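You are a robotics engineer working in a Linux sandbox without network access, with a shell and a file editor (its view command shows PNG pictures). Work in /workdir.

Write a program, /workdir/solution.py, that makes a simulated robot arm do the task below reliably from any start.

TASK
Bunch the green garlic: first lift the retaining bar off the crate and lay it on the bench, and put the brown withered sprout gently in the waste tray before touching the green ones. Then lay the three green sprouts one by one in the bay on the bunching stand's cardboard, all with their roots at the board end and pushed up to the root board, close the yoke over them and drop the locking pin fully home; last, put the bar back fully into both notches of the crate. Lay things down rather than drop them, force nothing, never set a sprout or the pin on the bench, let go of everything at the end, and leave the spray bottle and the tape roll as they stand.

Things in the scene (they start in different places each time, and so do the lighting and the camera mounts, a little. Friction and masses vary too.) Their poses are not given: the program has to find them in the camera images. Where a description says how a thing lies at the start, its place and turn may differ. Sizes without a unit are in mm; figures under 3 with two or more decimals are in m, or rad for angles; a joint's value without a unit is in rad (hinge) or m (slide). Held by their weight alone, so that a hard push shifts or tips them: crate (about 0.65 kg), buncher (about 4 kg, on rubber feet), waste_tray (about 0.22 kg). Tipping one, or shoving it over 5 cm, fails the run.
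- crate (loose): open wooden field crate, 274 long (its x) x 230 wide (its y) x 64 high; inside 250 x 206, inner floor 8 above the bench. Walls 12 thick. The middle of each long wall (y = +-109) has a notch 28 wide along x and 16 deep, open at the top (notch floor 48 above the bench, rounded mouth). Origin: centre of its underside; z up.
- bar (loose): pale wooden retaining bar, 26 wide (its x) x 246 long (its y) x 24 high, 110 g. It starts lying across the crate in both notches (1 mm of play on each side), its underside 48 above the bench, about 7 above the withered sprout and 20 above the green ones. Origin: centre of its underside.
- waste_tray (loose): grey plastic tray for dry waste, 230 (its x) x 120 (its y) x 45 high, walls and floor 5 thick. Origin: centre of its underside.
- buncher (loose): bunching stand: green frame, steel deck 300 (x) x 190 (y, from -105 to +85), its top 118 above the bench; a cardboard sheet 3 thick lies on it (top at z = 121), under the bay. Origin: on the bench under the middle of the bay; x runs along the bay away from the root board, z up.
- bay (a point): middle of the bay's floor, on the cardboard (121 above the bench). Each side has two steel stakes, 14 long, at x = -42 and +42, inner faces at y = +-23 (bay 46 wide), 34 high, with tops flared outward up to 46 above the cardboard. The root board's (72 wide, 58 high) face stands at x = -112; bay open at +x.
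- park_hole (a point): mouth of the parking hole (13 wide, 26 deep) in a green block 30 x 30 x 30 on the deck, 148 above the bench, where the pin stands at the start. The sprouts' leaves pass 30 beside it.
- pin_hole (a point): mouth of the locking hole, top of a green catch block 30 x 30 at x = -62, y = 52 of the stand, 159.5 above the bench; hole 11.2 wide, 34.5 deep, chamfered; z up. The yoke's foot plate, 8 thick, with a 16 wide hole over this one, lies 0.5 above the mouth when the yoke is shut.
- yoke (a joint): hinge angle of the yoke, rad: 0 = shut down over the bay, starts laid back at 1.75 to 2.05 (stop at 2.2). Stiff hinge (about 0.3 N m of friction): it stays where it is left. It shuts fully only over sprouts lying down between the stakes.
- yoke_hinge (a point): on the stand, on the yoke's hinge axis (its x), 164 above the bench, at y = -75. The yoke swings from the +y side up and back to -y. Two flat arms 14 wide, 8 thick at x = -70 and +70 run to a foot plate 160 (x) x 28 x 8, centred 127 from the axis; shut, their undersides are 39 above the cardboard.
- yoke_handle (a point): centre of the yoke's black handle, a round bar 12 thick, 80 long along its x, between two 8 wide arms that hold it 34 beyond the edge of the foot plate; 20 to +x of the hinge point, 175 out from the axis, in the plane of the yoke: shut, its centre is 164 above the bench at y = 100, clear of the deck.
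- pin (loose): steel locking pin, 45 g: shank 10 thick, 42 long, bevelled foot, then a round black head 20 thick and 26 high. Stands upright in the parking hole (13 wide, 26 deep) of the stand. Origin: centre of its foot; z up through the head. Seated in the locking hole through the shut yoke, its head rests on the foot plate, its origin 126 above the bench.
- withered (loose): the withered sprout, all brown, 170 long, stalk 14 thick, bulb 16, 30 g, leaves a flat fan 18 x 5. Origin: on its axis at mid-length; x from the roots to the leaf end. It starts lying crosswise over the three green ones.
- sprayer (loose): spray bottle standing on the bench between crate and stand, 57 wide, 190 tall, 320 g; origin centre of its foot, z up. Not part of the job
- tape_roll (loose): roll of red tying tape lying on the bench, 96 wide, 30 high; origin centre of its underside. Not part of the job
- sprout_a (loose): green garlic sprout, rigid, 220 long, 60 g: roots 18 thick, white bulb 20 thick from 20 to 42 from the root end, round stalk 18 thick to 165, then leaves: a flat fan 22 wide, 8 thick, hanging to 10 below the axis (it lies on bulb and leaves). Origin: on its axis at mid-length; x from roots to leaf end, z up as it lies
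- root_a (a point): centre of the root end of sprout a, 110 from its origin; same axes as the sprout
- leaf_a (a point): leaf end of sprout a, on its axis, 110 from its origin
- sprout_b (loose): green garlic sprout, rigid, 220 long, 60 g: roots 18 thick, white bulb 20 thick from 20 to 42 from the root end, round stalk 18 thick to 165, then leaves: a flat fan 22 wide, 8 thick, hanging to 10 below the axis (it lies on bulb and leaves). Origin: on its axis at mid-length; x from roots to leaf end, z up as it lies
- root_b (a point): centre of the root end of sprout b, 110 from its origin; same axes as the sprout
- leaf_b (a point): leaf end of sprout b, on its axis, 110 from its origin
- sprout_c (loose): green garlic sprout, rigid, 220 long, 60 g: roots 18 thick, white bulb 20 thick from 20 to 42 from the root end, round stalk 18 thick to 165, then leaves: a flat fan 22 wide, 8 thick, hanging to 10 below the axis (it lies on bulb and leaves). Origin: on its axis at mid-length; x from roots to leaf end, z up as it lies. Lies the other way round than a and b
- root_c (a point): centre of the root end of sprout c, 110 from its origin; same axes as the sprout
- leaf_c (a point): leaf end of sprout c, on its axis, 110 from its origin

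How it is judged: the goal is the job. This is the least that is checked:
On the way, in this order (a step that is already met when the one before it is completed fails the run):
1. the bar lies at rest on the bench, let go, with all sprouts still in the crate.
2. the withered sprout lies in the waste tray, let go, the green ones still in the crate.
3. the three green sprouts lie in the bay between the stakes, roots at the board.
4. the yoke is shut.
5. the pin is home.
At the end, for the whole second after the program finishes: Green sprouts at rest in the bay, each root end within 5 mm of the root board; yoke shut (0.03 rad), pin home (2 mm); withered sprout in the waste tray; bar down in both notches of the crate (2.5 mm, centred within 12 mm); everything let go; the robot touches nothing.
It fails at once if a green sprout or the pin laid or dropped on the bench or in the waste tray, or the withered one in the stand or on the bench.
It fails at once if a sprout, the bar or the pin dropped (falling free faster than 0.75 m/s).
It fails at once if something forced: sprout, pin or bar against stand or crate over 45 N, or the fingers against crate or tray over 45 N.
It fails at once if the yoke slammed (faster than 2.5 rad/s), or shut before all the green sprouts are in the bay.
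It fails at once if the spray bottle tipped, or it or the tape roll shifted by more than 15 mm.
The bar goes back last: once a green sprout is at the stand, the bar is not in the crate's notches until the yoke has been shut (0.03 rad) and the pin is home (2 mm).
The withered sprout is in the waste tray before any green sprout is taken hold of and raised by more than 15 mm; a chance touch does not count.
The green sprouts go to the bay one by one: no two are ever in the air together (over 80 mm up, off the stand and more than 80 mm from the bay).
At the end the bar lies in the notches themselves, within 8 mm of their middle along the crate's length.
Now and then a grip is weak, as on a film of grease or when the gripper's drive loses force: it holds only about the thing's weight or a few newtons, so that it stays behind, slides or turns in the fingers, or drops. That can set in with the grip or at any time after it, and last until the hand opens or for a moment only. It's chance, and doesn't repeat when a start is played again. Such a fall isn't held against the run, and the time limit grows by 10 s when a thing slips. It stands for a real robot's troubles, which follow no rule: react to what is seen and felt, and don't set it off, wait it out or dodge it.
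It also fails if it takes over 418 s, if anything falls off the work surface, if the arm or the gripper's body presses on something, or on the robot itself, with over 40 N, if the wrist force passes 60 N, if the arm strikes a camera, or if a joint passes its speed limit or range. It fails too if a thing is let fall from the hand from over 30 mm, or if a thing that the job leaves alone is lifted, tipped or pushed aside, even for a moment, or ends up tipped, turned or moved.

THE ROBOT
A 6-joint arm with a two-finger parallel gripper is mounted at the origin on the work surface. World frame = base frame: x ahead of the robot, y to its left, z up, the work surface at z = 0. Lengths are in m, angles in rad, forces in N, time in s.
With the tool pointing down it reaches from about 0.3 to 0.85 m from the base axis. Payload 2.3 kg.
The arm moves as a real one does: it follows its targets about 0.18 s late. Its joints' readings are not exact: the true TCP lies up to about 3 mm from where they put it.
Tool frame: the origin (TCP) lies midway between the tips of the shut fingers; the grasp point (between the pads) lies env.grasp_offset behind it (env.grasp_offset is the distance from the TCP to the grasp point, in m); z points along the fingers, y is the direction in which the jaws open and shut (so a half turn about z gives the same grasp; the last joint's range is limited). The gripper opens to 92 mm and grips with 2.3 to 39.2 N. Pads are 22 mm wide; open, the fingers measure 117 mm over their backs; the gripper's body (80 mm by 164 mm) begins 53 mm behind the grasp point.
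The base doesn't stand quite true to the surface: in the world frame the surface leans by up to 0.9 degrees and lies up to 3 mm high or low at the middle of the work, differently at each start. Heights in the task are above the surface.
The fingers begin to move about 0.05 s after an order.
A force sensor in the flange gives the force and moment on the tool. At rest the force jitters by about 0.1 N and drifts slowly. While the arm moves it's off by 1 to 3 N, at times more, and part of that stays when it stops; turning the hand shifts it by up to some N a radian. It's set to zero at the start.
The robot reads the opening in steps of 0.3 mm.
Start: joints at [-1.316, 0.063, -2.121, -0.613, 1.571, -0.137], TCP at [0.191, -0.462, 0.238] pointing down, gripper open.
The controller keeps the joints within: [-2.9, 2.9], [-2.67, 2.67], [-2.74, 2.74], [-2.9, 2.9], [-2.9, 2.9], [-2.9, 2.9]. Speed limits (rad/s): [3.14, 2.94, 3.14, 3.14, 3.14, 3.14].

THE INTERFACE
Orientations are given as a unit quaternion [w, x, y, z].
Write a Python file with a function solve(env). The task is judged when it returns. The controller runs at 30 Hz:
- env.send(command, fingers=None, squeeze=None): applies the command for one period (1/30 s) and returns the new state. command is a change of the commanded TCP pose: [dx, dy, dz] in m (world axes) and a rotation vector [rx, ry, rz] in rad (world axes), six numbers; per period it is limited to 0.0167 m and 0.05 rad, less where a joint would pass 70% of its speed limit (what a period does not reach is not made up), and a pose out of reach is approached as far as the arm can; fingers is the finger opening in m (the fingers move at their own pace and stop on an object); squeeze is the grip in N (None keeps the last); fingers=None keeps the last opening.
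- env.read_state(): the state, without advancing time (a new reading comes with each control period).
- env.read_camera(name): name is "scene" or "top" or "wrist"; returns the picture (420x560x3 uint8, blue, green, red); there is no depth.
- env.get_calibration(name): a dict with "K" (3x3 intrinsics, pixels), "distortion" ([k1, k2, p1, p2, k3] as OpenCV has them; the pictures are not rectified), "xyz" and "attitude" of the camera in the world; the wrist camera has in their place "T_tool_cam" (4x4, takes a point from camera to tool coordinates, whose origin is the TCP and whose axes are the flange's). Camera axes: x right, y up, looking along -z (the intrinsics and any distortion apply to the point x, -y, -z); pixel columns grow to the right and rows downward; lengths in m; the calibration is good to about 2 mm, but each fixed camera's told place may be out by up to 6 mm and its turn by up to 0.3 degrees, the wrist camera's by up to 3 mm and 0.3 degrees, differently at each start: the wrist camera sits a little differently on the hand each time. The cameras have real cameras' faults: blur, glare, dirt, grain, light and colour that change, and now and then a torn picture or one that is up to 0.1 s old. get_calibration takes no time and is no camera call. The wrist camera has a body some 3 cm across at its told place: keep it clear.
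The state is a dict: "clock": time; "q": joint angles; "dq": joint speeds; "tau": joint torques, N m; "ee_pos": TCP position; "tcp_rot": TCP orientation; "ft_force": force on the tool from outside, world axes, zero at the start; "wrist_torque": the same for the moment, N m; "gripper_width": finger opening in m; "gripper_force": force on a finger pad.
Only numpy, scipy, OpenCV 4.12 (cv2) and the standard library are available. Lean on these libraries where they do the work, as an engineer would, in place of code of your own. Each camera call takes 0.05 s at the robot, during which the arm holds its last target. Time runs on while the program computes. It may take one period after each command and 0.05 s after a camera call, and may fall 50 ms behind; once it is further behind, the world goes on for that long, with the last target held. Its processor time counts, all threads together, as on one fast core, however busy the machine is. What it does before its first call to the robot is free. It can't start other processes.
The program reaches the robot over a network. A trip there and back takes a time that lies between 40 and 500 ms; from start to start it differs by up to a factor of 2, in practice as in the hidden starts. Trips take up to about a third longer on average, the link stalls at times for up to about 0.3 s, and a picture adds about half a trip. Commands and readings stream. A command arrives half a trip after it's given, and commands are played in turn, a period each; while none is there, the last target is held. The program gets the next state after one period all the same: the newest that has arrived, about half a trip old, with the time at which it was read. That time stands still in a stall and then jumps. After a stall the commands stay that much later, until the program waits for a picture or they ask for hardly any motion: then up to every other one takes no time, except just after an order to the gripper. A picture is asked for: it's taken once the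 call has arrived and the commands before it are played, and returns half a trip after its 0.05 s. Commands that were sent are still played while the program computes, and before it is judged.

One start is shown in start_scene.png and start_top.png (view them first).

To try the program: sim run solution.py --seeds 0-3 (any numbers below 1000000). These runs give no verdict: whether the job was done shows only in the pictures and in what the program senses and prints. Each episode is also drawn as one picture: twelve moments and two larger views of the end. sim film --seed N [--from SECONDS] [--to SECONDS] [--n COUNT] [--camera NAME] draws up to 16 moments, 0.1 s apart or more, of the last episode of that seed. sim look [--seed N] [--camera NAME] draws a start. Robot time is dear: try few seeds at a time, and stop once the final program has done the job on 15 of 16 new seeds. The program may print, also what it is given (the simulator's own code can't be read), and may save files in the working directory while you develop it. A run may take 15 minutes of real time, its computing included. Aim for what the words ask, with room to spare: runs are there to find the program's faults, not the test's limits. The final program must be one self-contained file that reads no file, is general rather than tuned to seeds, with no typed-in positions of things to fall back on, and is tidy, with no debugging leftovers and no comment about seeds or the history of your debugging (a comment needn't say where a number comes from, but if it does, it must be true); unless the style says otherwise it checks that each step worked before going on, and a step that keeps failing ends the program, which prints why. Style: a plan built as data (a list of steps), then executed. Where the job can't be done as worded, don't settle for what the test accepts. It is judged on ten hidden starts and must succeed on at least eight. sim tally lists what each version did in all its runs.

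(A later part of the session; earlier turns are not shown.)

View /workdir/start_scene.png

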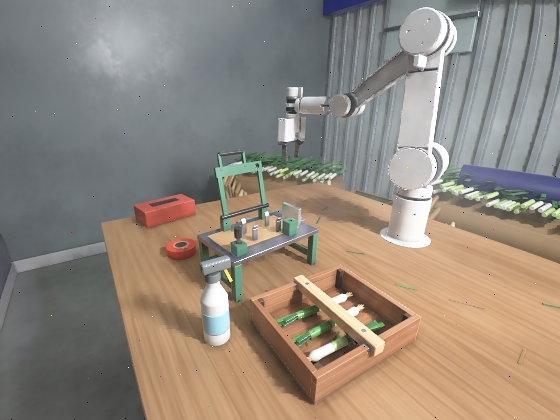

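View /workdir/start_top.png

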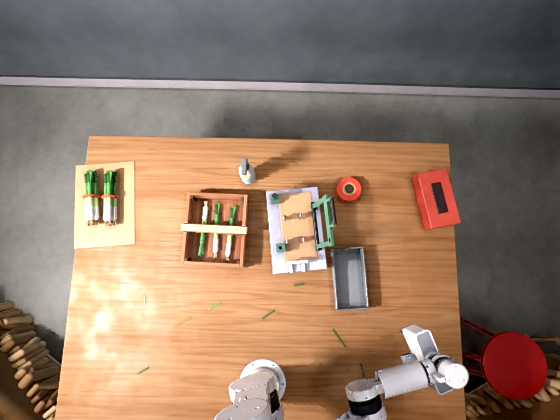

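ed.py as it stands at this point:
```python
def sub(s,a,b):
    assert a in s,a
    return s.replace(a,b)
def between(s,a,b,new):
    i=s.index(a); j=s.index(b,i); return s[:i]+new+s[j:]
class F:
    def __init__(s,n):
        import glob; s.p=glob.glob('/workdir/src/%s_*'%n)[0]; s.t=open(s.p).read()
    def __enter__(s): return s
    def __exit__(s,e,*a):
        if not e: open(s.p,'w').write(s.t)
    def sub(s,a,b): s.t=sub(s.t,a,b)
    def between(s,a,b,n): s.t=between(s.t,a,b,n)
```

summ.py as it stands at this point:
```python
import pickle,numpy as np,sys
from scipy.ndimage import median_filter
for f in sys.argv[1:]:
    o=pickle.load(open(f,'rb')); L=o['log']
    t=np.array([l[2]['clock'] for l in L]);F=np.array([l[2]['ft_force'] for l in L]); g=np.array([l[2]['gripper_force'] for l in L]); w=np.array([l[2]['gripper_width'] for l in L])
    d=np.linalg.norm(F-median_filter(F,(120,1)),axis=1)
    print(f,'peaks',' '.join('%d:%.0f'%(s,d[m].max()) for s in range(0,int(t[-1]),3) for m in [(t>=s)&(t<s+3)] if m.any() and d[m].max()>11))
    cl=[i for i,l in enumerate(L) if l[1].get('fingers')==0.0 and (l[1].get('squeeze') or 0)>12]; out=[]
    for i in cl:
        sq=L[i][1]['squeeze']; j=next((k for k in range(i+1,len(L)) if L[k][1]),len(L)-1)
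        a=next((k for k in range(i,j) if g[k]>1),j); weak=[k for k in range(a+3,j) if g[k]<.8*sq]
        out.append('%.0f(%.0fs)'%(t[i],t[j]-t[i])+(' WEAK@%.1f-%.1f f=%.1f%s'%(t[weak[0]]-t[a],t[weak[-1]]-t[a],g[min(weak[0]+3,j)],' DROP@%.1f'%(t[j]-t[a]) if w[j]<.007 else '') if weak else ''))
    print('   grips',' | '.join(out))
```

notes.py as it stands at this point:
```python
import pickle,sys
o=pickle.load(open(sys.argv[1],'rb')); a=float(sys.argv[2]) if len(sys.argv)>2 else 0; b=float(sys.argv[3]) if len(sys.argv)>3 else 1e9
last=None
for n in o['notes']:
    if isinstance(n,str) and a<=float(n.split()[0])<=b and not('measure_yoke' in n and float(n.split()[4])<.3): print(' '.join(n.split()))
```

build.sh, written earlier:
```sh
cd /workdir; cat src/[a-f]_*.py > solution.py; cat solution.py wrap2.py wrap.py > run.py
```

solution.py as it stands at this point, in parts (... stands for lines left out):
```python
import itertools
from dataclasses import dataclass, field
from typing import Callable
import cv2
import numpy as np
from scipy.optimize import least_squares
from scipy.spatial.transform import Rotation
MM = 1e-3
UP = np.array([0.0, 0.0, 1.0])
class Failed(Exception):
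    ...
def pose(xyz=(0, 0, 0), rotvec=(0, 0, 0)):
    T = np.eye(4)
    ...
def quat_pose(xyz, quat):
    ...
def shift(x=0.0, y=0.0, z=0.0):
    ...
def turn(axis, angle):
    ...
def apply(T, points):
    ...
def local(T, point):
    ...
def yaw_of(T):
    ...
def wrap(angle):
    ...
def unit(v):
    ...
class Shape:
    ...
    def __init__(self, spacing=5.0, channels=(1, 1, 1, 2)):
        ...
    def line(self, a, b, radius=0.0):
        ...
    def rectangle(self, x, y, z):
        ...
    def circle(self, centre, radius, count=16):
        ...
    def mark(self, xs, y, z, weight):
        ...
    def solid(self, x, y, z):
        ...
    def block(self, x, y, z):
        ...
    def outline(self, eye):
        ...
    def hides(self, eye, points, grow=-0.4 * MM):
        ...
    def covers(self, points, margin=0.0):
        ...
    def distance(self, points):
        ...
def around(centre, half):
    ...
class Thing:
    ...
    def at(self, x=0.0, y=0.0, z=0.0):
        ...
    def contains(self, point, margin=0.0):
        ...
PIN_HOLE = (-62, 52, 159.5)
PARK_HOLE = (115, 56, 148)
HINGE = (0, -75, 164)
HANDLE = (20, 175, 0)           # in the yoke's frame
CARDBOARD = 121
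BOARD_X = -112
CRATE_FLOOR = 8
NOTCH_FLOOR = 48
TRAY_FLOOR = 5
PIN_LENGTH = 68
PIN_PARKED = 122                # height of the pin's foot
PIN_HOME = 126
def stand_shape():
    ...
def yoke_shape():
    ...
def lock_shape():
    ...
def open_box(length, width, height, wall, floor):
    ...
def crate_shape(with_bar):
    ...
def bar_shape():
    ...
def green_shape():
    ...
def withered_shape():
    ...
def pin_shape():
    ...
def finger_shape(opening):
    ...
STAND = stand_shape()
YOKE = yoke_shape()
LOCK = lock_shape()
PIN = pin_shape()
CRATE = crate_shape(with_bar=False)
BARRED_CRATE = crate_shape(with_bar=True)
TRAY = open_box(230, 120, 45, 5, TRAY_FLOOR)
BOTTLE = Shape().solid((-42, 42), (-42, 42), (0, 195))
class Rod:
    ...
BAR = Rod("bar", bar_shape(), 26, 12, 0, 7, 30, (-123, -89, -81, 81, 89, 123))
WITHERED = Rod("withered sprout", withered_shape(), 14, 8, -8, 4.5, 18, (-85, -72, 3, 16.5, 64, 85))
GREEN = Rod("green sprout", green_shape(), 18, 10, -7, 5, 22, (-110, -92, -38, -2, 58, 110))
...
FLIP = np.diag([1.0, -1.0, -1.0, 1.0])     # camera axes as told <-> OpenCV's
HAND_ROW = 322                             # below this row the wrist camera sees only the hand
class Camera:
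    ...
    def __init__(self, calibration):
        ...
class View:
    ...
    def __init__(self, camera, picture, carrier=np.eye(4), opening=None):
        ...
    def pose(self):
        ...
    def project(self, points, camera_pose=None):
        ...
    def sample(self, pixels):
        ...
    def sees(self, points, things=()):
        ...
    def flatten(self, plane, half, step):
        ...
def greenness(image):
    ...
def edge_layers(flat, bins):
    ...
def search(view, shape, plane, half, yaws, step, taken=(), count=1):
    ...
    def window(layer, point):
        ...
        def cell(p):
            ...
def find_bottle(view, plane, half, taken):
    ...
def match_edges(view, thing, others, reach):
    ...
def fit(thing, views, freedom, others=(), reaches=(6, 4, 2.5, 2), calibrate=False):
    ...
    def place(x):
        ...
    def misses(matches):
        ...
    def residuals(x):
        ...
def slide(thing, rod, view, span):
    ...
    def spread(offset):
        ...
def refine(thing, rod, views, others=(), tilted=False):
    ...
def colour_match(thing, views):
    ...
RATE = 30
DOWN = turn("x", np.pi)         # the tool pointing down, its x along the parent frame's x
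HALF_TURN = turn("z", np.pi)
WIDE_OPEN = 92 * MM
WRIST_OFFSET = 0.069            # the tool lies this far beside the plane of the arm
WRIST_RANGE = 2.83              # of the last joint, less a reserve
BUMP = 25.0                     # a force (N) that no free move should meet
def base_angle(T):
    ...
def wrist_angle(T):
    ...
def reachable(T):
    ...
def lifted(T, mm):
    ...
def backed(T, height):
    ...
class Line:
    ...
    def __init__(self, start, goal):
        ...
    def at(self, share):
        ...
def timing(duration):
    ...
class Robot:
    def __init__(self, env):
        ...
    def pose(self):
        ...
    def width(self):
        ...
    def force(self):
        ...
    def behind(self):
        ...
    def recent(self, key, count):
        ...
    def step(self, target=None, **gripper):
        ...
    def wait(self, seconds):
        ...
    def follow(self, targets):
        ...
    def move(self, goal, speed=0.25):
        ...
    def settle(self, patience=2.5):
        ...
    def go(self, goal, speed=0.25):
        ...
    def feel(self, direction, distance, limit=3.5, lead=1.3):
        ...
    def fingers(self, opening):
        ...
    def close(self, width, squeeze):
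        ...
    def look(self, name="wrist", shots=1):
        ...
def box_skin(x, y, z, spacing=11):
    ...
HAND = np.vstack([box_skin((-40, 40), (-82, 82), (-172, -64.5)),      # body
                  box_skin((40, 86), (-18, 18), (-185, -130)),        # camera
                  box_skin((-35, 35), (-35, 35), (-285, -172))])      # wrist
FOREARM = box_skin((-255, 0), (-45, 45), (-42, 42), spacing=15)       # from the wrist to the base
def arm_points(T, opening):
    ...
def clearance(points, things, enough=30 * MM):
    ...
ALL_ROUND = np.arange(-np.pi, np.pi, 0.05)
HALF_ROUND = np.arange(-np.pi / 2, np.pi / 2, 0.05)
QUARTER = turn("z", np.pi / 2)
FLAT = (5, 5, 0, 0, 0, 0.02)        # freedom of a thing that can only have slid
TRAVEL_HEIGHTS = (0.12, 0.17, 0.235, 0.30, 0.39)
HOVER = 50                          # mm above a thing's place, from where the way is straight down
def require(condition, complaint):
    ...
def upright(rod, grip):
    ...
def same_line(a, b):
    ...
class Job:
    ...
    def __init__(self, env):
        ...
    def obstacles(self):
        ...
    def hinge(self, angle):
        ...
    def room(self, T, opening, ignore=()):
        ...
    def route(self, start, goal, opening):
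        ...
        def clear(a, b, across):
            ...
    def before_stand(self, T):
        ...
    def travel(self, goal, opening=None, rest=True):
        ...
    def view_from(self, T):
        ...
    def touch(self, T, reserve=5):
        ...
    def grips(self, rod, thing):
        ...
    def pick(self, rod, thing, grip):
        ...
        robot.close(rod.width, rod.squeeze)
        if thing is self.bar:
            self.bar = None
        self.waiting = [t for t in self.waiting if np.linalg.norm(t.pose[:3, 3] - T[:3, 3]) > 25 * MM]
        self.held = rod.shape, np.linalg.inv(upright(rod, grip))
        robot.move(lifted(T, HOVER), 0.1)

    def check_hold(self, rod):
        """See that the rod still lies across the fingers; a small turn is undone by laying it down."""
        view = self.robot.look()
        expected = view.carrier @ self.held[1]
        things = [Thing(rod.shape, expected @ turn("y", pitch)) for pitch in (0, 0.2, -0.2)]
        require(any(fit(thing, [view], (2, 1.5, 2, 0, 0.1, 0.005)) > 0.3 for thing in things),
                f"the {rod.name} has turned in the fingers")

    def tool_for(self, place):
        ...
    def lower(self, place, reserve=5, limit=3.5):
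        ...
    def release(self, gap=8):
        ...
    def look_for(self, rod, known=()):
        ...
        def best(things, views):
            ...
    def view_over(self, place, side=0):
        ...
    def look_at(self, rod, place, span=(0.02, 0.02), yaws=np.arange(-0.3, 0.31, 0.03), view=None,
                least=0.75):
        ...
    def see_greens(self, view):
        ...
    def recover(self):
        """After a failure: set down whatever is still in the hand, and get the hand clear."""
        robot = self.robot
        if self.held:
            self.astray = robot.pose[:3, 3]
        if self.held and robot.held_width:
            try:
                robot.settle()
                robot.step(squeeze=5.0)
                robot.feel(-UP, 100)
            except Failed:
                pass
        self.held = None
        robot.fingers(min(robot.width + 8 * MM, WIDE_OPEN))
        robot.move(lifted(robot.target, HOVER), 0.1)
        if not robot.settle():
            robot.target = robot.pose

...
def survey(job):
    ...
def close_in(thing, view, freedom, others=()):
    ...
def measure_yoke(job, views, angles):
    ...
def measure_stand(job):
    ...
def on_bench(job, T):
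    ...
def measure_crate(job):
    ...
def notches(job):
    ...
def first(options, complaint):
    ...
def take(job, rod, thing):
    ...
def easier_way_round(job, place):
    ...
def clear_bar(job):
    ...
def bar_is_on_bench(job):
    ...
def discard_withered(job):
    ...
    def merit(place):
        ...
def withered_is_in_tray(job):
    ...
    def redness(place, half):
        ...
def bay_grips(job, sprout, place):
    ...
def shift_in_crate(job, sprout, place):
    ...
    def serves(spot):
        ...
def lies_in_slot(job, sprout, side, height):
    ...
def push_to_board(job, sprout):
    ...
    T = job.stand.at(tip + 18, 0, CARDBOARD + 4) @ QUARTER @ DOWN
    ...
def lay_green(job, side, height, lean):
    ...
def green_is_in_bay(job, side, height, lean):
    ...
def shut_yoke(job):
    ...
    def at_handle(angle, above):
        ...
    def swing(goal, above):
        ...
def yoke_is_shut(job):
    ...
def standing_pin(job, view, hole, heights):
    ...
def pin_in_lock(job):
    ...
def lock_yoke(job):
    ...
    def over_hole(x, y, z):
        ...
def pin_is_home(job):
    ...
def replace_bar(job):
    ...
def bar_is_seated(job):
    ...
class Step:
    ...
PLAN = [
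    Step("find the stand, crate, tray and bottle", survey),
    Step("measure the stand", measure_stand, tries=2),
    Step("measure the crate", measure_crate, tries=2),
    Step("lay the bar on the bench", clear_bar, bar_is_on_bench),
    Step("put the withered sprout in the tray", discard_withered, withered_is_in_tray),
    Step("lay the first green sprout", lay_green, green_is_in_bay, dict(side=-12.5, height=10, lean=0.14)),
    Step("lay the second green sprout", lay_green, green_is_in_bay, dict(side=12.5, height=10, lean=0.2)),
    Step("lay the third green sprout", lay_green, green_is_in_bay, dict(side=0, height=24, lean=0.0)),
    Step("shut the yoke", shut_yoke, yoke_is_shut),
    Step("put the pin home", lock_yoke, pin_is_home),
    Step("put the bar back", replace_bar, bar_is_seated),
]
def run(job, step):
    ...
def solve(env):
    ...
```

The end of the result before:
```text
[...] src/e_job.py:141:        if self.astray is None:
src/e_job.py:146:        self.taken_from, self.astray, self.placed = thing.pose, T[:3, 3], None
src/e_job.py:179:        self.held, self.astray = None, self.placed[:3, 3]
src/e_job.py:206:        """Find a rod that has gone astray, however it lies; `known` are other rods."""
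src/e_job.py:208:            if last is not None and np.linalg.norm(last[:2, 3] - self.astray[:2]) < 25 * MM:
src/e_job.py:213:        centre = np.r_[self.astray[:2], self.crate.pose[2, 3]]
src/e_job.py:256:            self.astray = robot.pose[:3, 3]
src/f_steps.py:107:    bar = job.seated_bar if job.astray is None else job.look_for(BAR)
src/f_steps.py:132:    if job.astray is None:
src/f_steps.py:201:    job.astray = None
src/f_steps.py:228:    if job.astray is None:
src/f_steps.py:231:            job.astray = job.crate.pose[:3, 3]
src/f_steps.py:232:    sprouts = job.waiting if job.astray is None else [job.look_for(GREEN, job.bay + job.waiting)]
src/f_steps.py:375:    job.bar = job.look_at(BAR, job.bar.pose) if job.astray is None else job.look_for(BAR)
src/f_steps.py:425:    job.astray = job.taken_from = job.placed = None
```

```bash
cd /workdir; python3 - <<'E'
from ed import *
with F('c') as f: f.sub("BENCH_HUE = -0.06","BENCH_HUE = -0.04")
with F('e') as f:
    f.between("        self.taken_from, self.astray, self.placed","    def check_hold",'''        self.taken_from, self.astray, self.placed = thing.pose, T[:3, 3], None
        self.waiting = [t for t in self.waiting if not same_line(t, thing)]
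        if rod is BAR:
            self.bar = None
        robot.close(rod.width, rod.squeeze)
        require(robot.firm, "the grip is weak")
        self.held = rod.shape, np.linalg.inv(upright(rod, grip))
        robot.move(lifted(T, HOVER), 0.1)
        may_go_back = rod is BAR or self.crate.contains(T[:3, 3])
        require(robot.firm or not may_go_back, "the grip has gone weak")

''')
    f.between("                if self.taken_from is not None:\n                    back","                robot.feel(-UP, 100",'''                if self.taken_from is not None:
                    x, y, z = (robot.target - self.taken_from)[:3, 3] / MM
                    if np.hypot(x, y) < 25 and z > 8:
                        robot.go(lifted(robot.target, 8 - z), 0.06)
''')
E
sh build.sh; python3 run.py && sim run run.py --seeds 2-3;  python3 summ.py $(ls -t d/r_*|head -2);  sim run run.py --seeds 18-18;  python3 summ.py $(ls -t d/r_*|head -1)
```

```text
seed 2: ran (281.87 s, 3.48 s of it while the program computed)
  peaks (forces smoothed over 0.04 s; joint_speed as a share of its limit): {'wrist_N': 14.41, 'joint_speed': 0.47}
  printed:
       6.9 s  done: find the stand, crate, tray and bottle
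      35.0 s  done: measure the stand
      50.5 s  done: measure the crate
      67.8 s  done: lay the bar on the bench
      95.5 s  done: put the withered sprout in the tray
     128.5 s  done: lay the first green sprout
     158.7 s  done: lay the second green sprout
     192.9 s  done: lay the third green sprout
     217.2 s  done: shut the yoke
     250.9 s  done: put the pin home
     280.1 s  done: put the bar back
    The job is done.
    LOG d/r_9350_1.pkl
seed 3: ran (272.18 s, 5.47 s of it while the program computed)
  peaks (forces smoothed over 0.04 s; joint_speed as a share of its limit): {'wrist_N': 15.15, 'joint_speed': 0.43}
  printed:
       6.7 s  done: find the stand, crate, tray and bottle
      34.8 s  done: measure the stand
      50.9 s  done: measure the crate
      68.0 s  done: lay the bar on the bench
      96.2 s  done: put the withered sprout in the tray
     127.2 s  done: lay the first green sprout
     157.3 s  done: lay the second green sprout
     167.2 s  lay the third green sprout, try 1: there is no clear way for the hand
     190.8 s  lay the third green sprout, try 2: there is no clear way for the hand
     214.4 s  lay the third green sprout, try 3: there is no clear way for the hand
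     238.3 s  lay the third green sprout, try 4: there is no clear way for the hand
     261.8 s  lay the third green sprout, try 5: there is no clear way for the hand
    Stopped: could not lay the third green sprout: there is no clear way for the hand
    LOG d/r_4391_1.pkl
seed 2 drawn, picture: /workdir/pics/film_14_2.png
seed 3 drawn, picture: /workdir/pics/film_14_3.png
2 run
d/r_9350_1.pkl peaks 33:14 63:15 213:13
   grips 53(10s) | 75(17s) | 106(17s) | 137(18s) | 170(19s) | 226(15s) | 262(14s)
d/r_4391_1.pkl peaks 33:15 63:14
   grips 54(10s) | 74(16s) | 105(18s) | 135(18s) | 166(8s) | 189(8s) | 213(8s) | 237(8s) | 260(8s)
seed 18: ran (278.35 s, 3.58 s of it while the program computed)
  peaks (forces smoothed over 0.04 s; joint_speed as a share of its limit): {'wrist_N': 15.01, 'joint_speed': 0.46}
  printed:
       6.8 s  done: find the stand, crate, tray and bottle
      34.4 s  done: measure the stand
      50.4 s  done: measure the crate
      67.5 s  done: lay the bar on the bench
      94.8 s  done: put the withered sprout in the tray
     129.5 s  done: lay the first green sprout
     158.8 s  done: lay the second green sprout
     192.4 s  done: lay the third green sprout
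     215.9 s  done: shut the yoke
     248.8 s  done: put the pin home
     276.6 s  done: put the bar back
    The job is done.
    LOG d/r_2946_0.pkl
seed 18 drawn, picture: /workdir/pics/film_15_18.png
1 run
d/r_2946_0.pkl peaks 33:15 210:14
   grips 53(10s) | 74(17s) | 106(19s) WEAK@12.4-13.1 f=17.8 | 137(17s) | 170(19s) | 225(14s) | 259(14s)
```

```bash
cd /workdir; python3 notes.py d/r_4391_1.pkl 155 192 | grep -v "refine likeliest"| cut -c1-150; python3 - <<'E'
from solution import *
import pickle
o=pickle.load(open('d/r_4391_1.pkl','rb'))
S=[n for n in o['notes'] if not isinstance(n,str) and n[2]=='stand'][-1][3]
for x in (-9,-3): print(wrist_angle(S@shift(x,0,140)@HALF_TURN@DOWN))
E
for f in 9350_1 2946_0 7808_0; do python3 notes.py d/r_$f.pkl | grep -E "feel|lock_yoke|standing|genexpr|is_in_bay|measure_stand|look_at with|close_in" | awk '!/standing/ || $5>0.3' | cut -c1-140; echo; done
```

```text
157.3 refine green_is_in_bay green sprout 0.84 [ 587.4 -151.1 129. 0.3 -0.3 -4.7] d [-0.7 -0.1 0. 0. 0. 0.2]
161.6 search green [0.93]
161.6 refine see_greens green sprout 0.73 [ 571.6 156.3 16.7 -0.2 0.4 -178.4] d [ 0. -0.3 0. 0. 0. 0.7]
166.1 close 17.5 q6 0.12 est 0.12
173.7 feel recover True went 13.1 of 100.0 stand [-22.1 319.7 12.5] crate [ 21.2 -51.2 13. ]
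181.0 search green [0.93, 0.59]
189.2 feel pick False went 16.7 of 16.5 stand [-22.8 320.5 12.8] crate [ 20.6 -50.4 13.3]
189.8 close 17.5 q6 0.12 est 0.12
2.8364725441581315
2.839458675107858
15.8 fit close_in stand 0.73 [ 524.3 -104.4 0. 0. 0. -6.4] d [-0.1 -0.6 0. 0. 0. -0. ]
26.0 fit measure_stand stand 0.80 [ 524.8 -106.8 -1.8 0.4 -0. -6.4] d [ 0.8 -2.3 -1.8 0.4 -0. -0. ] mount [-0.3 -1.7 -1.3 0.2 -0.1 -0. ]
26.0 fit close_in tray 0.79 [ 390.1 -325.7 -3.4 0.4 -0. -6.3] d [ 0.2 0.3 0. -0. 0. 0. ]
34.3 feel touch True went 5.0 of 12.0 stand [ 0.2 15. 122.4] crate [ 8.9 -301.9 120.7]
39.0 fit close_in bcrate 0.86 [555.1 209.6 1.7 0.4 -0. -6. ] d [-1.1 -0.2 -0. -0. 0. -0.2]
49.8 feel touch True went 5.3 of 12.0 stand [ -5.5 318.7 72.9] crate [ 0.2 0.8 73.1]
58.5 fit <genexpr> bar 0.87 [352.5 250.2 64. -0.1 0.5 84. ] d [-0.7 0.5 -0.6 -0. 0.9 -0. ]
63.5 feel lower True went 6.0 of 9.0 stand [-209.8 336.9 5.1] crate [-204. 20.6 4.4]
70.8 refine look_at withered sprout 0.72 [546.9 213. 36.5 -0.1 -0.4 89.9] d [-0.2 0.8 0. 0. 0. -1. ]
70.8 refine look_at withered sprout 0.44 [558. 223.5 36.6 0.1 0.4 -85.3] d [14.6 0.4 0. 0. 0. -0.8]
85.3 fit <genexpr> wit 0.78 [ 388.2 -337.1 62.3 0.4 -1.7 -6.5] d [-0.7 0.5 1.4 0. -1.7 -0.1]
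91.1 feel lower True went 8.5 of 10.0 stand [-116.5 -245.3 6.3] crate [-115.5 -562.3 5.8]
95.5 refine look_at withered sprout 0.61 [ 389. -337.7 10.9 0.4 -0. -6.6] d [ 0.3 0. 0. 0. 0. -0.3]
95.5 refine look_at withered sprout 0.33 [ 391. -351.7 10.8 -0.4 0. 171.6] d [-2.2 0. 0. 0. 0. 0.2]
113.0 fit <genexpr> green 0.75 [ 527.3 -120.5 184.9 -7.7 3. -6.9] d [ 0.1 0.2 -0.6 -0. 3.1 -0. ]
118.3 feel lower True went 6.4 of 11.0 stand [ -2.2 -13.4 126.9] crate [ 0.8 -331.3 126.2]
123.6 feel lay_green True went 6.6 of 11.0 stand [ -9.8 -13.1 129.1] crate [ -6.8 -330.9 128.4]
128.5 refine green_is_in_bay green sprout 0.80 [ 520.3 -120.1 130.5 0.4 -0. -6.4] d [-0.9 -0.3 0. -0. 0. 0. ]
143.6 fit <genexpr> green 0.63 [529.4 -95.4 185.5 -11.1 -0.3 -6.4] d [-0.7 0.3 -0.1 -0. -0.2 0. ]
148.9 feel lower True went 6.3 of 11.0 stand [ -2.2 11.3 126.9] crate [ 1. -306.6 126.1]
153.9 feel lay_green True went 5.9 of 11.0 stand [ -9.2 11.5 129. ] crate [ -5.9 -306.3 128.2]
158.7 refine green_is_in_bay green sprout 0.72 [523.2 -95.6 130.6 0.4 -0. -6.5] d [-0.8 -0.6 0. 0. 0. -0.1]
177.9 fit <genexpr> green 0.62 [ 529.3 -107.6 199.5 0.4 -0.3 -6.4] d [ 0.7 0.8 -0.1 -0. -0.2 0.1]
183.6 feel lower True went 7.4 of 11.0 stand [ -2.2 -0.3 139.9] crate [ 1. -318.1 139.1]
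188.7 feel lay_green True went 6.9 of 11.0 stand [-10.1 -0.1 142.1] crate [ -7. -317.9 141.4]
192.9 refine green_is_in_bay green sprout 0.77 [ 522.4 -107.7 144.6 0.4 -0. -6.2] d [-0.2 -0.2 -0. 0. 0. 0.3]
213.4 feel shut_yoke True went 13.4 of 22.0 stand [ 20.4 99.5 169.2] crate [ 24.4 -218.5 168.4]
220.1 fit standing_pin pin 0.44 [469. -48.5 126. -1.2 0.3 -6.4] d [ 0.1 0.5 0.1 -1.6 0.3 -0. ]
220.1 fit standing_pin pin 0.44 [469.3 -48.5 131.2 -1.2 1. -6.5] d [ 0.3 0.6 -1.7 -1.6 1. -0. ]
220.1 fit standing_pin pin 0.36 [469.1 -49.3 153.3 0.3 0.8 -6.4] d [ 0.3 -0.1 -0.6 -0.1 0.8 -0. ]
220.1 fit standing_pin pin 0.42 [468.9 -49.4 161.6 0.3 0.2 -6.4] d [ 0.1 -0.1 0.7 -0. 0.2 -0. ]
220.1 fit standing_pin pin 0.40 [469. -49.4 167. 0.2 0.9 -6.4] d [ 0.2 -0.1 -0.9 -0.1 0.9 -0. ]
220.1 fit lock_yoke lock 0.82 [468.7 -49.5 159.4 0.4 -0. -6.4] d [-0.1 -0.3 0. 0. 0. 0. ]
223.1 fit standing_pin pin 0.80 [645.2 -64.8 122. 0.3 -0.1 -6.4] d [ 0. 0.1 0. -0.1 -0.1 0. ]
227.0 fit lock_yoke pin 0.54 [645.2 -64.1 122. 0.4 -0.2 -6.4] d [-0.1 0.7 0. -0. -0.2 0. ]
235.1 feel lock_yoke False went 10.4 of 10.0 stand [-62. 51. 200.5] crate [ -58.4 -266.3 199.8]
240.9 feel lock_yoke False went 25.4 of 25.5 stand [-62.1 50.8 175.1] crate [ -58.5 -266.6 174.4]
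244.3 fit standing_pin pin 0.67 [468.9 -49.2 125.6 1.1 0. -6.4] d [ 0.1 -0.1 -0.3 0.8 0. 0. ]
244.3 fit standing_pin pin 0.58 [469. -49.3 131.3 0.7 0.4 -6.4] d [ 0.1 -0.2 -1.6 0.4 0.4 0. ]
244.3 fit standing_pin pin 0.33 [469.3 -48.8 138.5 -0.6 1.3 -6.4] d [ 0.4 0.3 -1.3 -1. 1.3 -0. ]
244.3 fit standing_pin pin 0.34 [469.3 -49. 145.1 -0.3 1.3 -6.4] d [ 0.4 0.2 -1.8 -0.7 1.4 -0. ]
244.3 fit standing_pin pin 0.37 [469. -49.2 153.2 0.2 0.6 -6.4] d [ 0.2 0.1 -0.7 -0.1 0.6 -0. ]
244.3 fit standing_pin pin 0.33 [469.1 -49.2 160. 0.3 0.6 -6.4] d [ 0.2 0.1 -0.9 -0.1 0.7 -0. ]
250.2 feel touch True went 4.1 of 8.0 stand [-61.4 51.9 194.3] crate [ -57.8 -265.4 193.6]
254.4 fit close_in crate 0.74 [554.6 209.5 2.5 0.4 -0. -6.1] d [-0.2 -0.1 -0. -0. 0. -0.1]
266.3 fit <genexpr> bar 0.87 [553.9 208.5 111.7 -0.1 -0.4 83.9] d [-0.7 0.5 -0.9 -0. 0. -0. ]
275.8 feel lower True went 18.2 of 22.0 stand [ -5.2 318. 54. ] crate [ 0.7 0.3 53.1]

15.7 fit close_in stand 0.70 [566.7 -97.6 0. 0. 0. 0.9] d [0.8 0.4 0. 0. 0. 0.4]
25.6 fit measure_stand stand 0.77 [ 568.1 -100.7 1.1 0.1 -0.3 0.8] d [ 1.3 -3.2 1.1 0.1 -0.3 -0.1] mount [-0.3 -2.1 -0. 0.1 -0. -0. ]
25.6 fit close_in tray 0.83 [ 489.9 -353.5 0.4 0. -0.3 3.7] d [-0.6 0.2 0. 0. 0. 0.3]
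33.7 feel touch True went 4.9 of 12.0 stand [ 0.2 15. 122.3] crate [ 56.9 -325.4 123.5]
38.5 fit close_in bcrate 0.74 [552.9 240.5 2.7 0.1 -0.3 -6.2] d [-0.7 -1.1 0. 0. 0. -0.4]
49.7 feel touch True went 6.9 of 12.0 stand [-10.3 344.1 72. ] crate [ 0. 2.4 71.4]
58.2 fit <genexpr> bar 0.88 [351.1 282. 62.2 -0.4 0.9 83.9] d [-0.4 -0.2 -1.2 0. 1. 0. ]
63.3 feel lower True went 6.9 of 9.0 stand [-210.8 386.7 3.2] crate [-204.2 20.5 3.4]
70.5 refine look_at withered sprout 0.70 [553.4 240.2 36.7 -0.4 -0.1 81.8] d [-0.4 0.5 0. 0. 0. 0.2]
70.5 refine look_at withered sprout 0.47 [539.3 236.6 36.6 -0.4 -0.1 82.2] d [18.5 1.4 0. 0. 0. 0.6]
85.0 fit <genexpr> wit 0.78 [ 476. -341.9 65.7 0. -1.3 3.6] d [-1. 0.4 1. 0. -1. -0.1]
90.6 feel lower True went 8.1 of 10.0 stand [-101.6 -241.4 6.7] crate [ -20.1 -589.8 6.7]
94.8 refine look_at withered sprout 0.58 [ 477.6 -342.1 14.7 0. -0.3 3.7] d [ 0.6 0.1 0. -0. 0. 0. ]
94.8 refine look_at withered sprout 0.29 [ 488.9 -351.9 14.8 -0. 0.3 -173.9] d [-5.3 0.1 0. 0. 0. 0. ]
112.5 fit <genexpr> green 0.87 [ 571.4 -113.3 188. -8. 1. 0.6] d [-0.1 0.1 -0.5 -0. 1.4 -0. ]
118.7 feel lower True went 10.2 of 11.0 stand [ -2.4 -13.4 123.1] crate [ 51. -351.5 123.1]
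125.0 feel lay_green False went 10.6 of 11.0 stand [-13.8 -13.2 124.2] crate [ 39.6 -352.7 124.2]
129.5 refine green_is_in_bay green sprout 0.88 [ 565.1 -113.1 133.4 0. -0.3 1.2] d [-0.4 0.3 0. 0. 0. 0.4]
144.0 fit <genexpr> green 0.84 [571.2 -88.1 189. -11.4 -1.7 1. ] d [ 0. 0.1 0.5 0. -1.4 -0. ]
149.0 feel lower True went 6.3 of 11.0 stand [ -2.2 11.3 127.2] crate [ 48.2 -326.9 127.1]
154.3 feel lay_green True went 6.2 of 11.0 stand [ -9.5 11.6 129.3] crate [ 41. -327.5 129.3]
158.8 refine green_is_in_bay green sprout 0.89 [564.8 -88.8 133.5 0. -0.3 1. ] d [-0.4 -0.4 -0. 0. 0. 0.2]
177.8 fit <genexpr> green 0.85 [ 572.7 -100.3 202.6 0. -1.9 0.9] d [ 1.5 0.5 0.1 -0. -1.5 0.1]
183.2 feel lower True went 7.3 of 11.0 stand [ -2.2 -0.3 140. ] crate [ 49.7 -338.4 139.9]
188.2 feel lay_green True went 7.8 of 11.0 stand [-11.1 -0.1 142.1] crate [ 40.8 -339.3 142. ]
192.4 refine green_is_in_bay green sprout 0.71 [ 565.4 -100.9 147.5 0. -0.3 1.1] d [0.2 0. 0. 0. 0. 0.3]
212.2 feel shut_yoke True went 13.4 of 22.0 stand [ 20.3 99.6 169.1] crate [ 60. -236.6 169.1]
218.8 fit standing_pin pin 0.37 [504.7 -49. 128.1 -2. -0. 0.8] d [ 0.1 0.7 -0.1 -2.1 0.3 -0. ]
218.8 fit standing_pin pin 0.34 [505. -49. 133.4 -1.8 0.9 0.8] d [ 0.4 0.7 -1.8 -1.9 1.2 -0. ]
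218.8 fit standing_pin pin 0.31 [504.6 -49.5 161.9 -0.2 0.5 0.8] d [ 0.2 0.3 -1.2 -0.3 0.8 -0. ]
218.8 fit standing_pin pin 0.38 [504.7 -49.4 169. -0.1 0.6 0.8] d [ 0.4 0.4 -1.2 -0.1 0.9 -0. ]
218.8 fit lock_yoke lock 0.78 [504.3 -49.8 161.7 0.1 -0.3 0.8] d [-0.2 -0.1 0. -0. 0. -0. ]
221.8 fit standing_pin pin 0.80 [681.5 -43.3 125.2 0.2 -0.7 0.8] d [-0.1 -0. 0. 0.1 -0.4 -0. ]
225.5 fit lock_yoke pin 0.55 [681. -42.6 125.2 0. -1.1 0.8] d [-0.5 0.7 -0. -0. -0.8 0. ]
233.3 feel lock_yoke False went 10.4 of 10.0 stand [-61.5 51.1 200.5] crate [ -15.3 -294.5 200.6]
238.8 feel lock_yoke False went 25.4 of 25.5 stand [-61.6 51.1 175.1] crate [ -15.5 -294.6 175.1]
242.2 fit standing_pin pin 0.74 [504.6 -50. 127.7 0.7 -0.3 0.8] d [ 0. -0.2 -0.4 0.6 0. 0. ]
242.2 fit standing_pin pin 0.42 [504.8 -49.5 134.1 -0.6 0.3 0.8] d [ 0.2 0.2 -1.1 -0.6 0.6 -0. ]
242.2 fit standing_pin pin 0.40 [505. -49.4 140.9 -0.9 1.2 0.8] d [ 0.5 0.3 -1.3 -0.9 1.5 -0. ]
242.2 fit standing_pin pin 0.34 [505. -49.5 147.2 -0.8 1.3 0.8] d [ 0.5 0.3 -2. -0.9 1.6 -0. ]
242.2 fit standing_pin pin 0.39 [504.8 -49.4 155.1 -1. 0.6 0.8] d [ 0.3 0.4 -1.1 -1. 0.9 -0. ]
248.1 feel touch True went 4.6 of 8.0 stand [-61.4 51.9 193.8] crate [ -15.4 -293.8 193.8]
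252.0 fit close_in crate 0.82 [552.3 240.9 2.7 0.1 -0.4 -6.1] d [-0.4 0.1 0. 0. 0. 0.1]
263.6 fit <genexpr> bar 0.83 [552. 240.3 111.6 -0.4 0.8 84. ] d [-0.5 -0.3 -1.2 0. 0.9 0. ]
272.4 feel lower True went 18.3 of 22.0 stand [-10.2 342.1 53.1] crate [ 0.8 0.3 53.1]

8.3 fit close_in tray 0.86 [ 505.1 -337.5 0. 0. 0. 0.5] d [-1.2 -0.5 0. 0. 0. 0.2]
11.5 fit close_in stand 0.78 [580.5 -85.6 0. 0. 0. -1.3] d [-0.2 0.5 0. 0. 0. -0.2]
21.0 fit measure_stand stand 0.76 [577.7 -88.4 -0.6 -0. 0.2 -1.3] d [-2.6 -2.9 -0.6 -0. 0.2 0.1] mount [ 2.5 -1.2 -0.6 0.2 -0. 0. ]
28.6 feel touch True went 4.4 of 12.0 stand [ 0.1 14.9 123. ] crate [ 12.5 -287.3 122.4]
33.1 fit close_in bcrate 0.66 [540. 216.2 1.4 -0. 0.2 6.1] d [-0.7 0.9 0. 0. 0. -0.1]
43.0 feel touch True went 4.9 of 12.0 stand [-45.7 305.1 71.9] crate [-0.2 1.3 73.5]
51.4 fit <genexpr> bar 0.88 [333.7 215. 62.6 0.2 4. 96. ] d [ 0.1 -0.4 -1.3 -0. 3.9 -0. ]
55.3 feel lower True went 4.0 of 9.0 stand [-250.5 298.1 6. ] crate [-204.2 20.2 6.2]
62.3 refine look_at withered sprout 0.52 [552.4 210.9 35.2 -0.2 -0. -83.3] d [-0.7 0.4 0. 0. 0. 0.7]
62.3 refine look_at withered sprout 0.41 [538.2 227.7 35.2 -0.2 -0. -82.5] d [14.1 0. 0. 0. 0. 1.5]
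76.7 fit <genexpr> wit 0.61 [ 504.6 -337.2 64.9 0. 0.7 -179.5] d [ 0.6 -0.2 0.1 -0. 0.9 -0. ]
81.5 feel lower True went 6.3 of 10.0 stand [ -58.5 -251.1 8.5] crate [ -83.4 -548.8 8.4]
85.6 refine look_at withered sprout 0.64 [ 513.1 -336.9 14.7 -0. 0.2 -0.2] d [ 0.4 0.5 0. 0. 0. -0.7]
85.6 refine look_at withered sprout 0.43 [ 525.5 -348.3 14.7 0. -0.2 -176.2] d [-2.2 0.7 0. 0. 0. -1.3]
102.8 fit <genexpr> green 0.92 [ 581.3 -101.1 186.6 -8.1 1.2 -1.4] d [-0.6 -0. -0.8 -0. 1. -0. ]
107.5 feel lower True went 6.5 of 11.0 stand [ -2.2 -13.4 126.9] crate [ 2.6 -320.2 126.9]
112.5 feel lay_green True went 5.7 of 11.0 stand [ -8.9 -13.2 129.2] crate [ -4. -319.2 129.2]
116.9 refine green_is_in_bay green sprout 0.82 [ 575.9 -101.8 132.4 -0. 0.2 -1.3] d [ 0. -1. 0. 0. 0. -0.1]
131.3 fit <genexpr> green 0.83 [582.1 -76.3 186.9 -11.5 -0.3 -1.2] d [-0.4 -0.3 -0.6 0. -0.5 -0. ]
136.2 feel lower True went 6.4 of 11.0 stand [ -2.3 11.4 127.1] crate [ 5.7 -295.6 127.1]
141.0 feel lay_green True went 5.7 of 11.0 stand [ -8.9 11.4 129.3] crate [ -0.9 -294.7 129.3]
145.5 refine green_is_in_bay green sprout 0.82 [576.5 -76.9 132.4 -0. 0.2 -2.2] d [ 0.1 -1. 0. 0. 0. -0.9]
162.4 feel lower True went 1.3 of 9.0 stand [-55.2 333.8 16.8] crate [-5.9 30.9 17. ]
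179.8 fit <genexpr> green 0.65 [582.7 -88.2 200.8 -0. 1.4 -1.2] d [ 0.5 0.3 -0.6 0. 1.2 0. ]
184.0 feel lower True went 4.7 of 11.0 stand [ -2.4 -0.1 142.7] crate [ 4.1 -307. 142.7]
187.9 feel lay_green True went 4.7 of 11.0 stand [ -8. -0.1 145.1] crate [ -1.4 -306.3 145. ]
191.9 refine green_is_in_bay green sprout 0.77 [576.7 -88.1 146.4 -0. 0.2 -0.6] d [0.5 0.3 0. 0. 0. 0.6]
211.4 feel shut_yoke True went 13.9 of 22.0 stand [ 20.4 99.6 168.8] crate [ 39.4 -211. 168.8]
217.8 fit standing_pin pin 0.31 [517.7 -34.4 126.8 -1.5 1.2 -1.3] d [ 0.3 0.6 -0.8 -1.5 1. -0. ]
217.8 fit standing_pin pin 0.34 [517.6 -34.6 140.9 -1.1 0.7 -1.3] d [ 0.2 0.4 -0.7 -1.1 0.5 -0. ]
217.8 fit standing_pin pin 0.31 [517.6 -35. 162.2 -0.3 0.5 -1.3] d [ 0.1 0. -0.3 -0.3 0.3 -0. ]
217.8 fit lock_yoke lock 0.81 [518. -34.7 161.1 -0. 0.2 -1.3] d [ 0.6 0.3 0. -0. 0. 0. ]
220.7 fit standing_pin pin 0.64 [694.5 -35. 123. 0.2 0.6 -1.3] d [ 0.1 -0. 0. 0.2 0.5 0. ]
224.3 fit lock_yoke pin 0.47 [695. -36. 123. -0. 0.9 -1.3] d [ 0.6 -1. 0. 0. 0.7 0. ]
231.8 feel lock_yoke False went 10.2 of 10.0 stand [-62.2 53.1 200.7] crate [ -48.4 -246.7 200.7]
238.4 feel lock_yoke True went 25.2 of 25.5 stand [-61.8 53. 175.4] crate [ -48.1 -246.8 175.5]
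241.7 fit standing_pin pin 0.77 [517.3 -34.9 125.9 -0.4 0.2 -1.3] d [-0. 0. -1.7 -0.3 0. -0. ]
241.7 fit standing_pin pin 0.59 [517.5 -35. 131.8 -0.3 0.9 -1.3] d [ 0.2 0. -2.7 -0.2 0.7 -0. ]
241.7 fit standing_pin pin 0.50 [517.7 -35. 138.7 -0.2 1.4 -1.3] d [ 0.3 0. -2.8 -0.1 1.2 -0. ]
246.9 feel touch True went 3.7 of 8.0 stand [-61.4 51.9 194.7] crate [ -47.8 -248. 194.7]
251.0 fit close_in crate 0.69 [537.1 216.1 1.3 -0. 0.2 6. ] d [-0.2 0. 0. 0. 0. -1.2]
262.3 fit <genexpr> bar 0.88 [537.7 216.1 109.9 0.2 4.1 95.9] d [-0.1 -0.5 -1.4 -0. 4.1 -0.1]
270.7 feel lower True went 18.2 of 22.0 stand [-46.8 303.8 53. ] crate [ 0.7 0.1 53.1]
```

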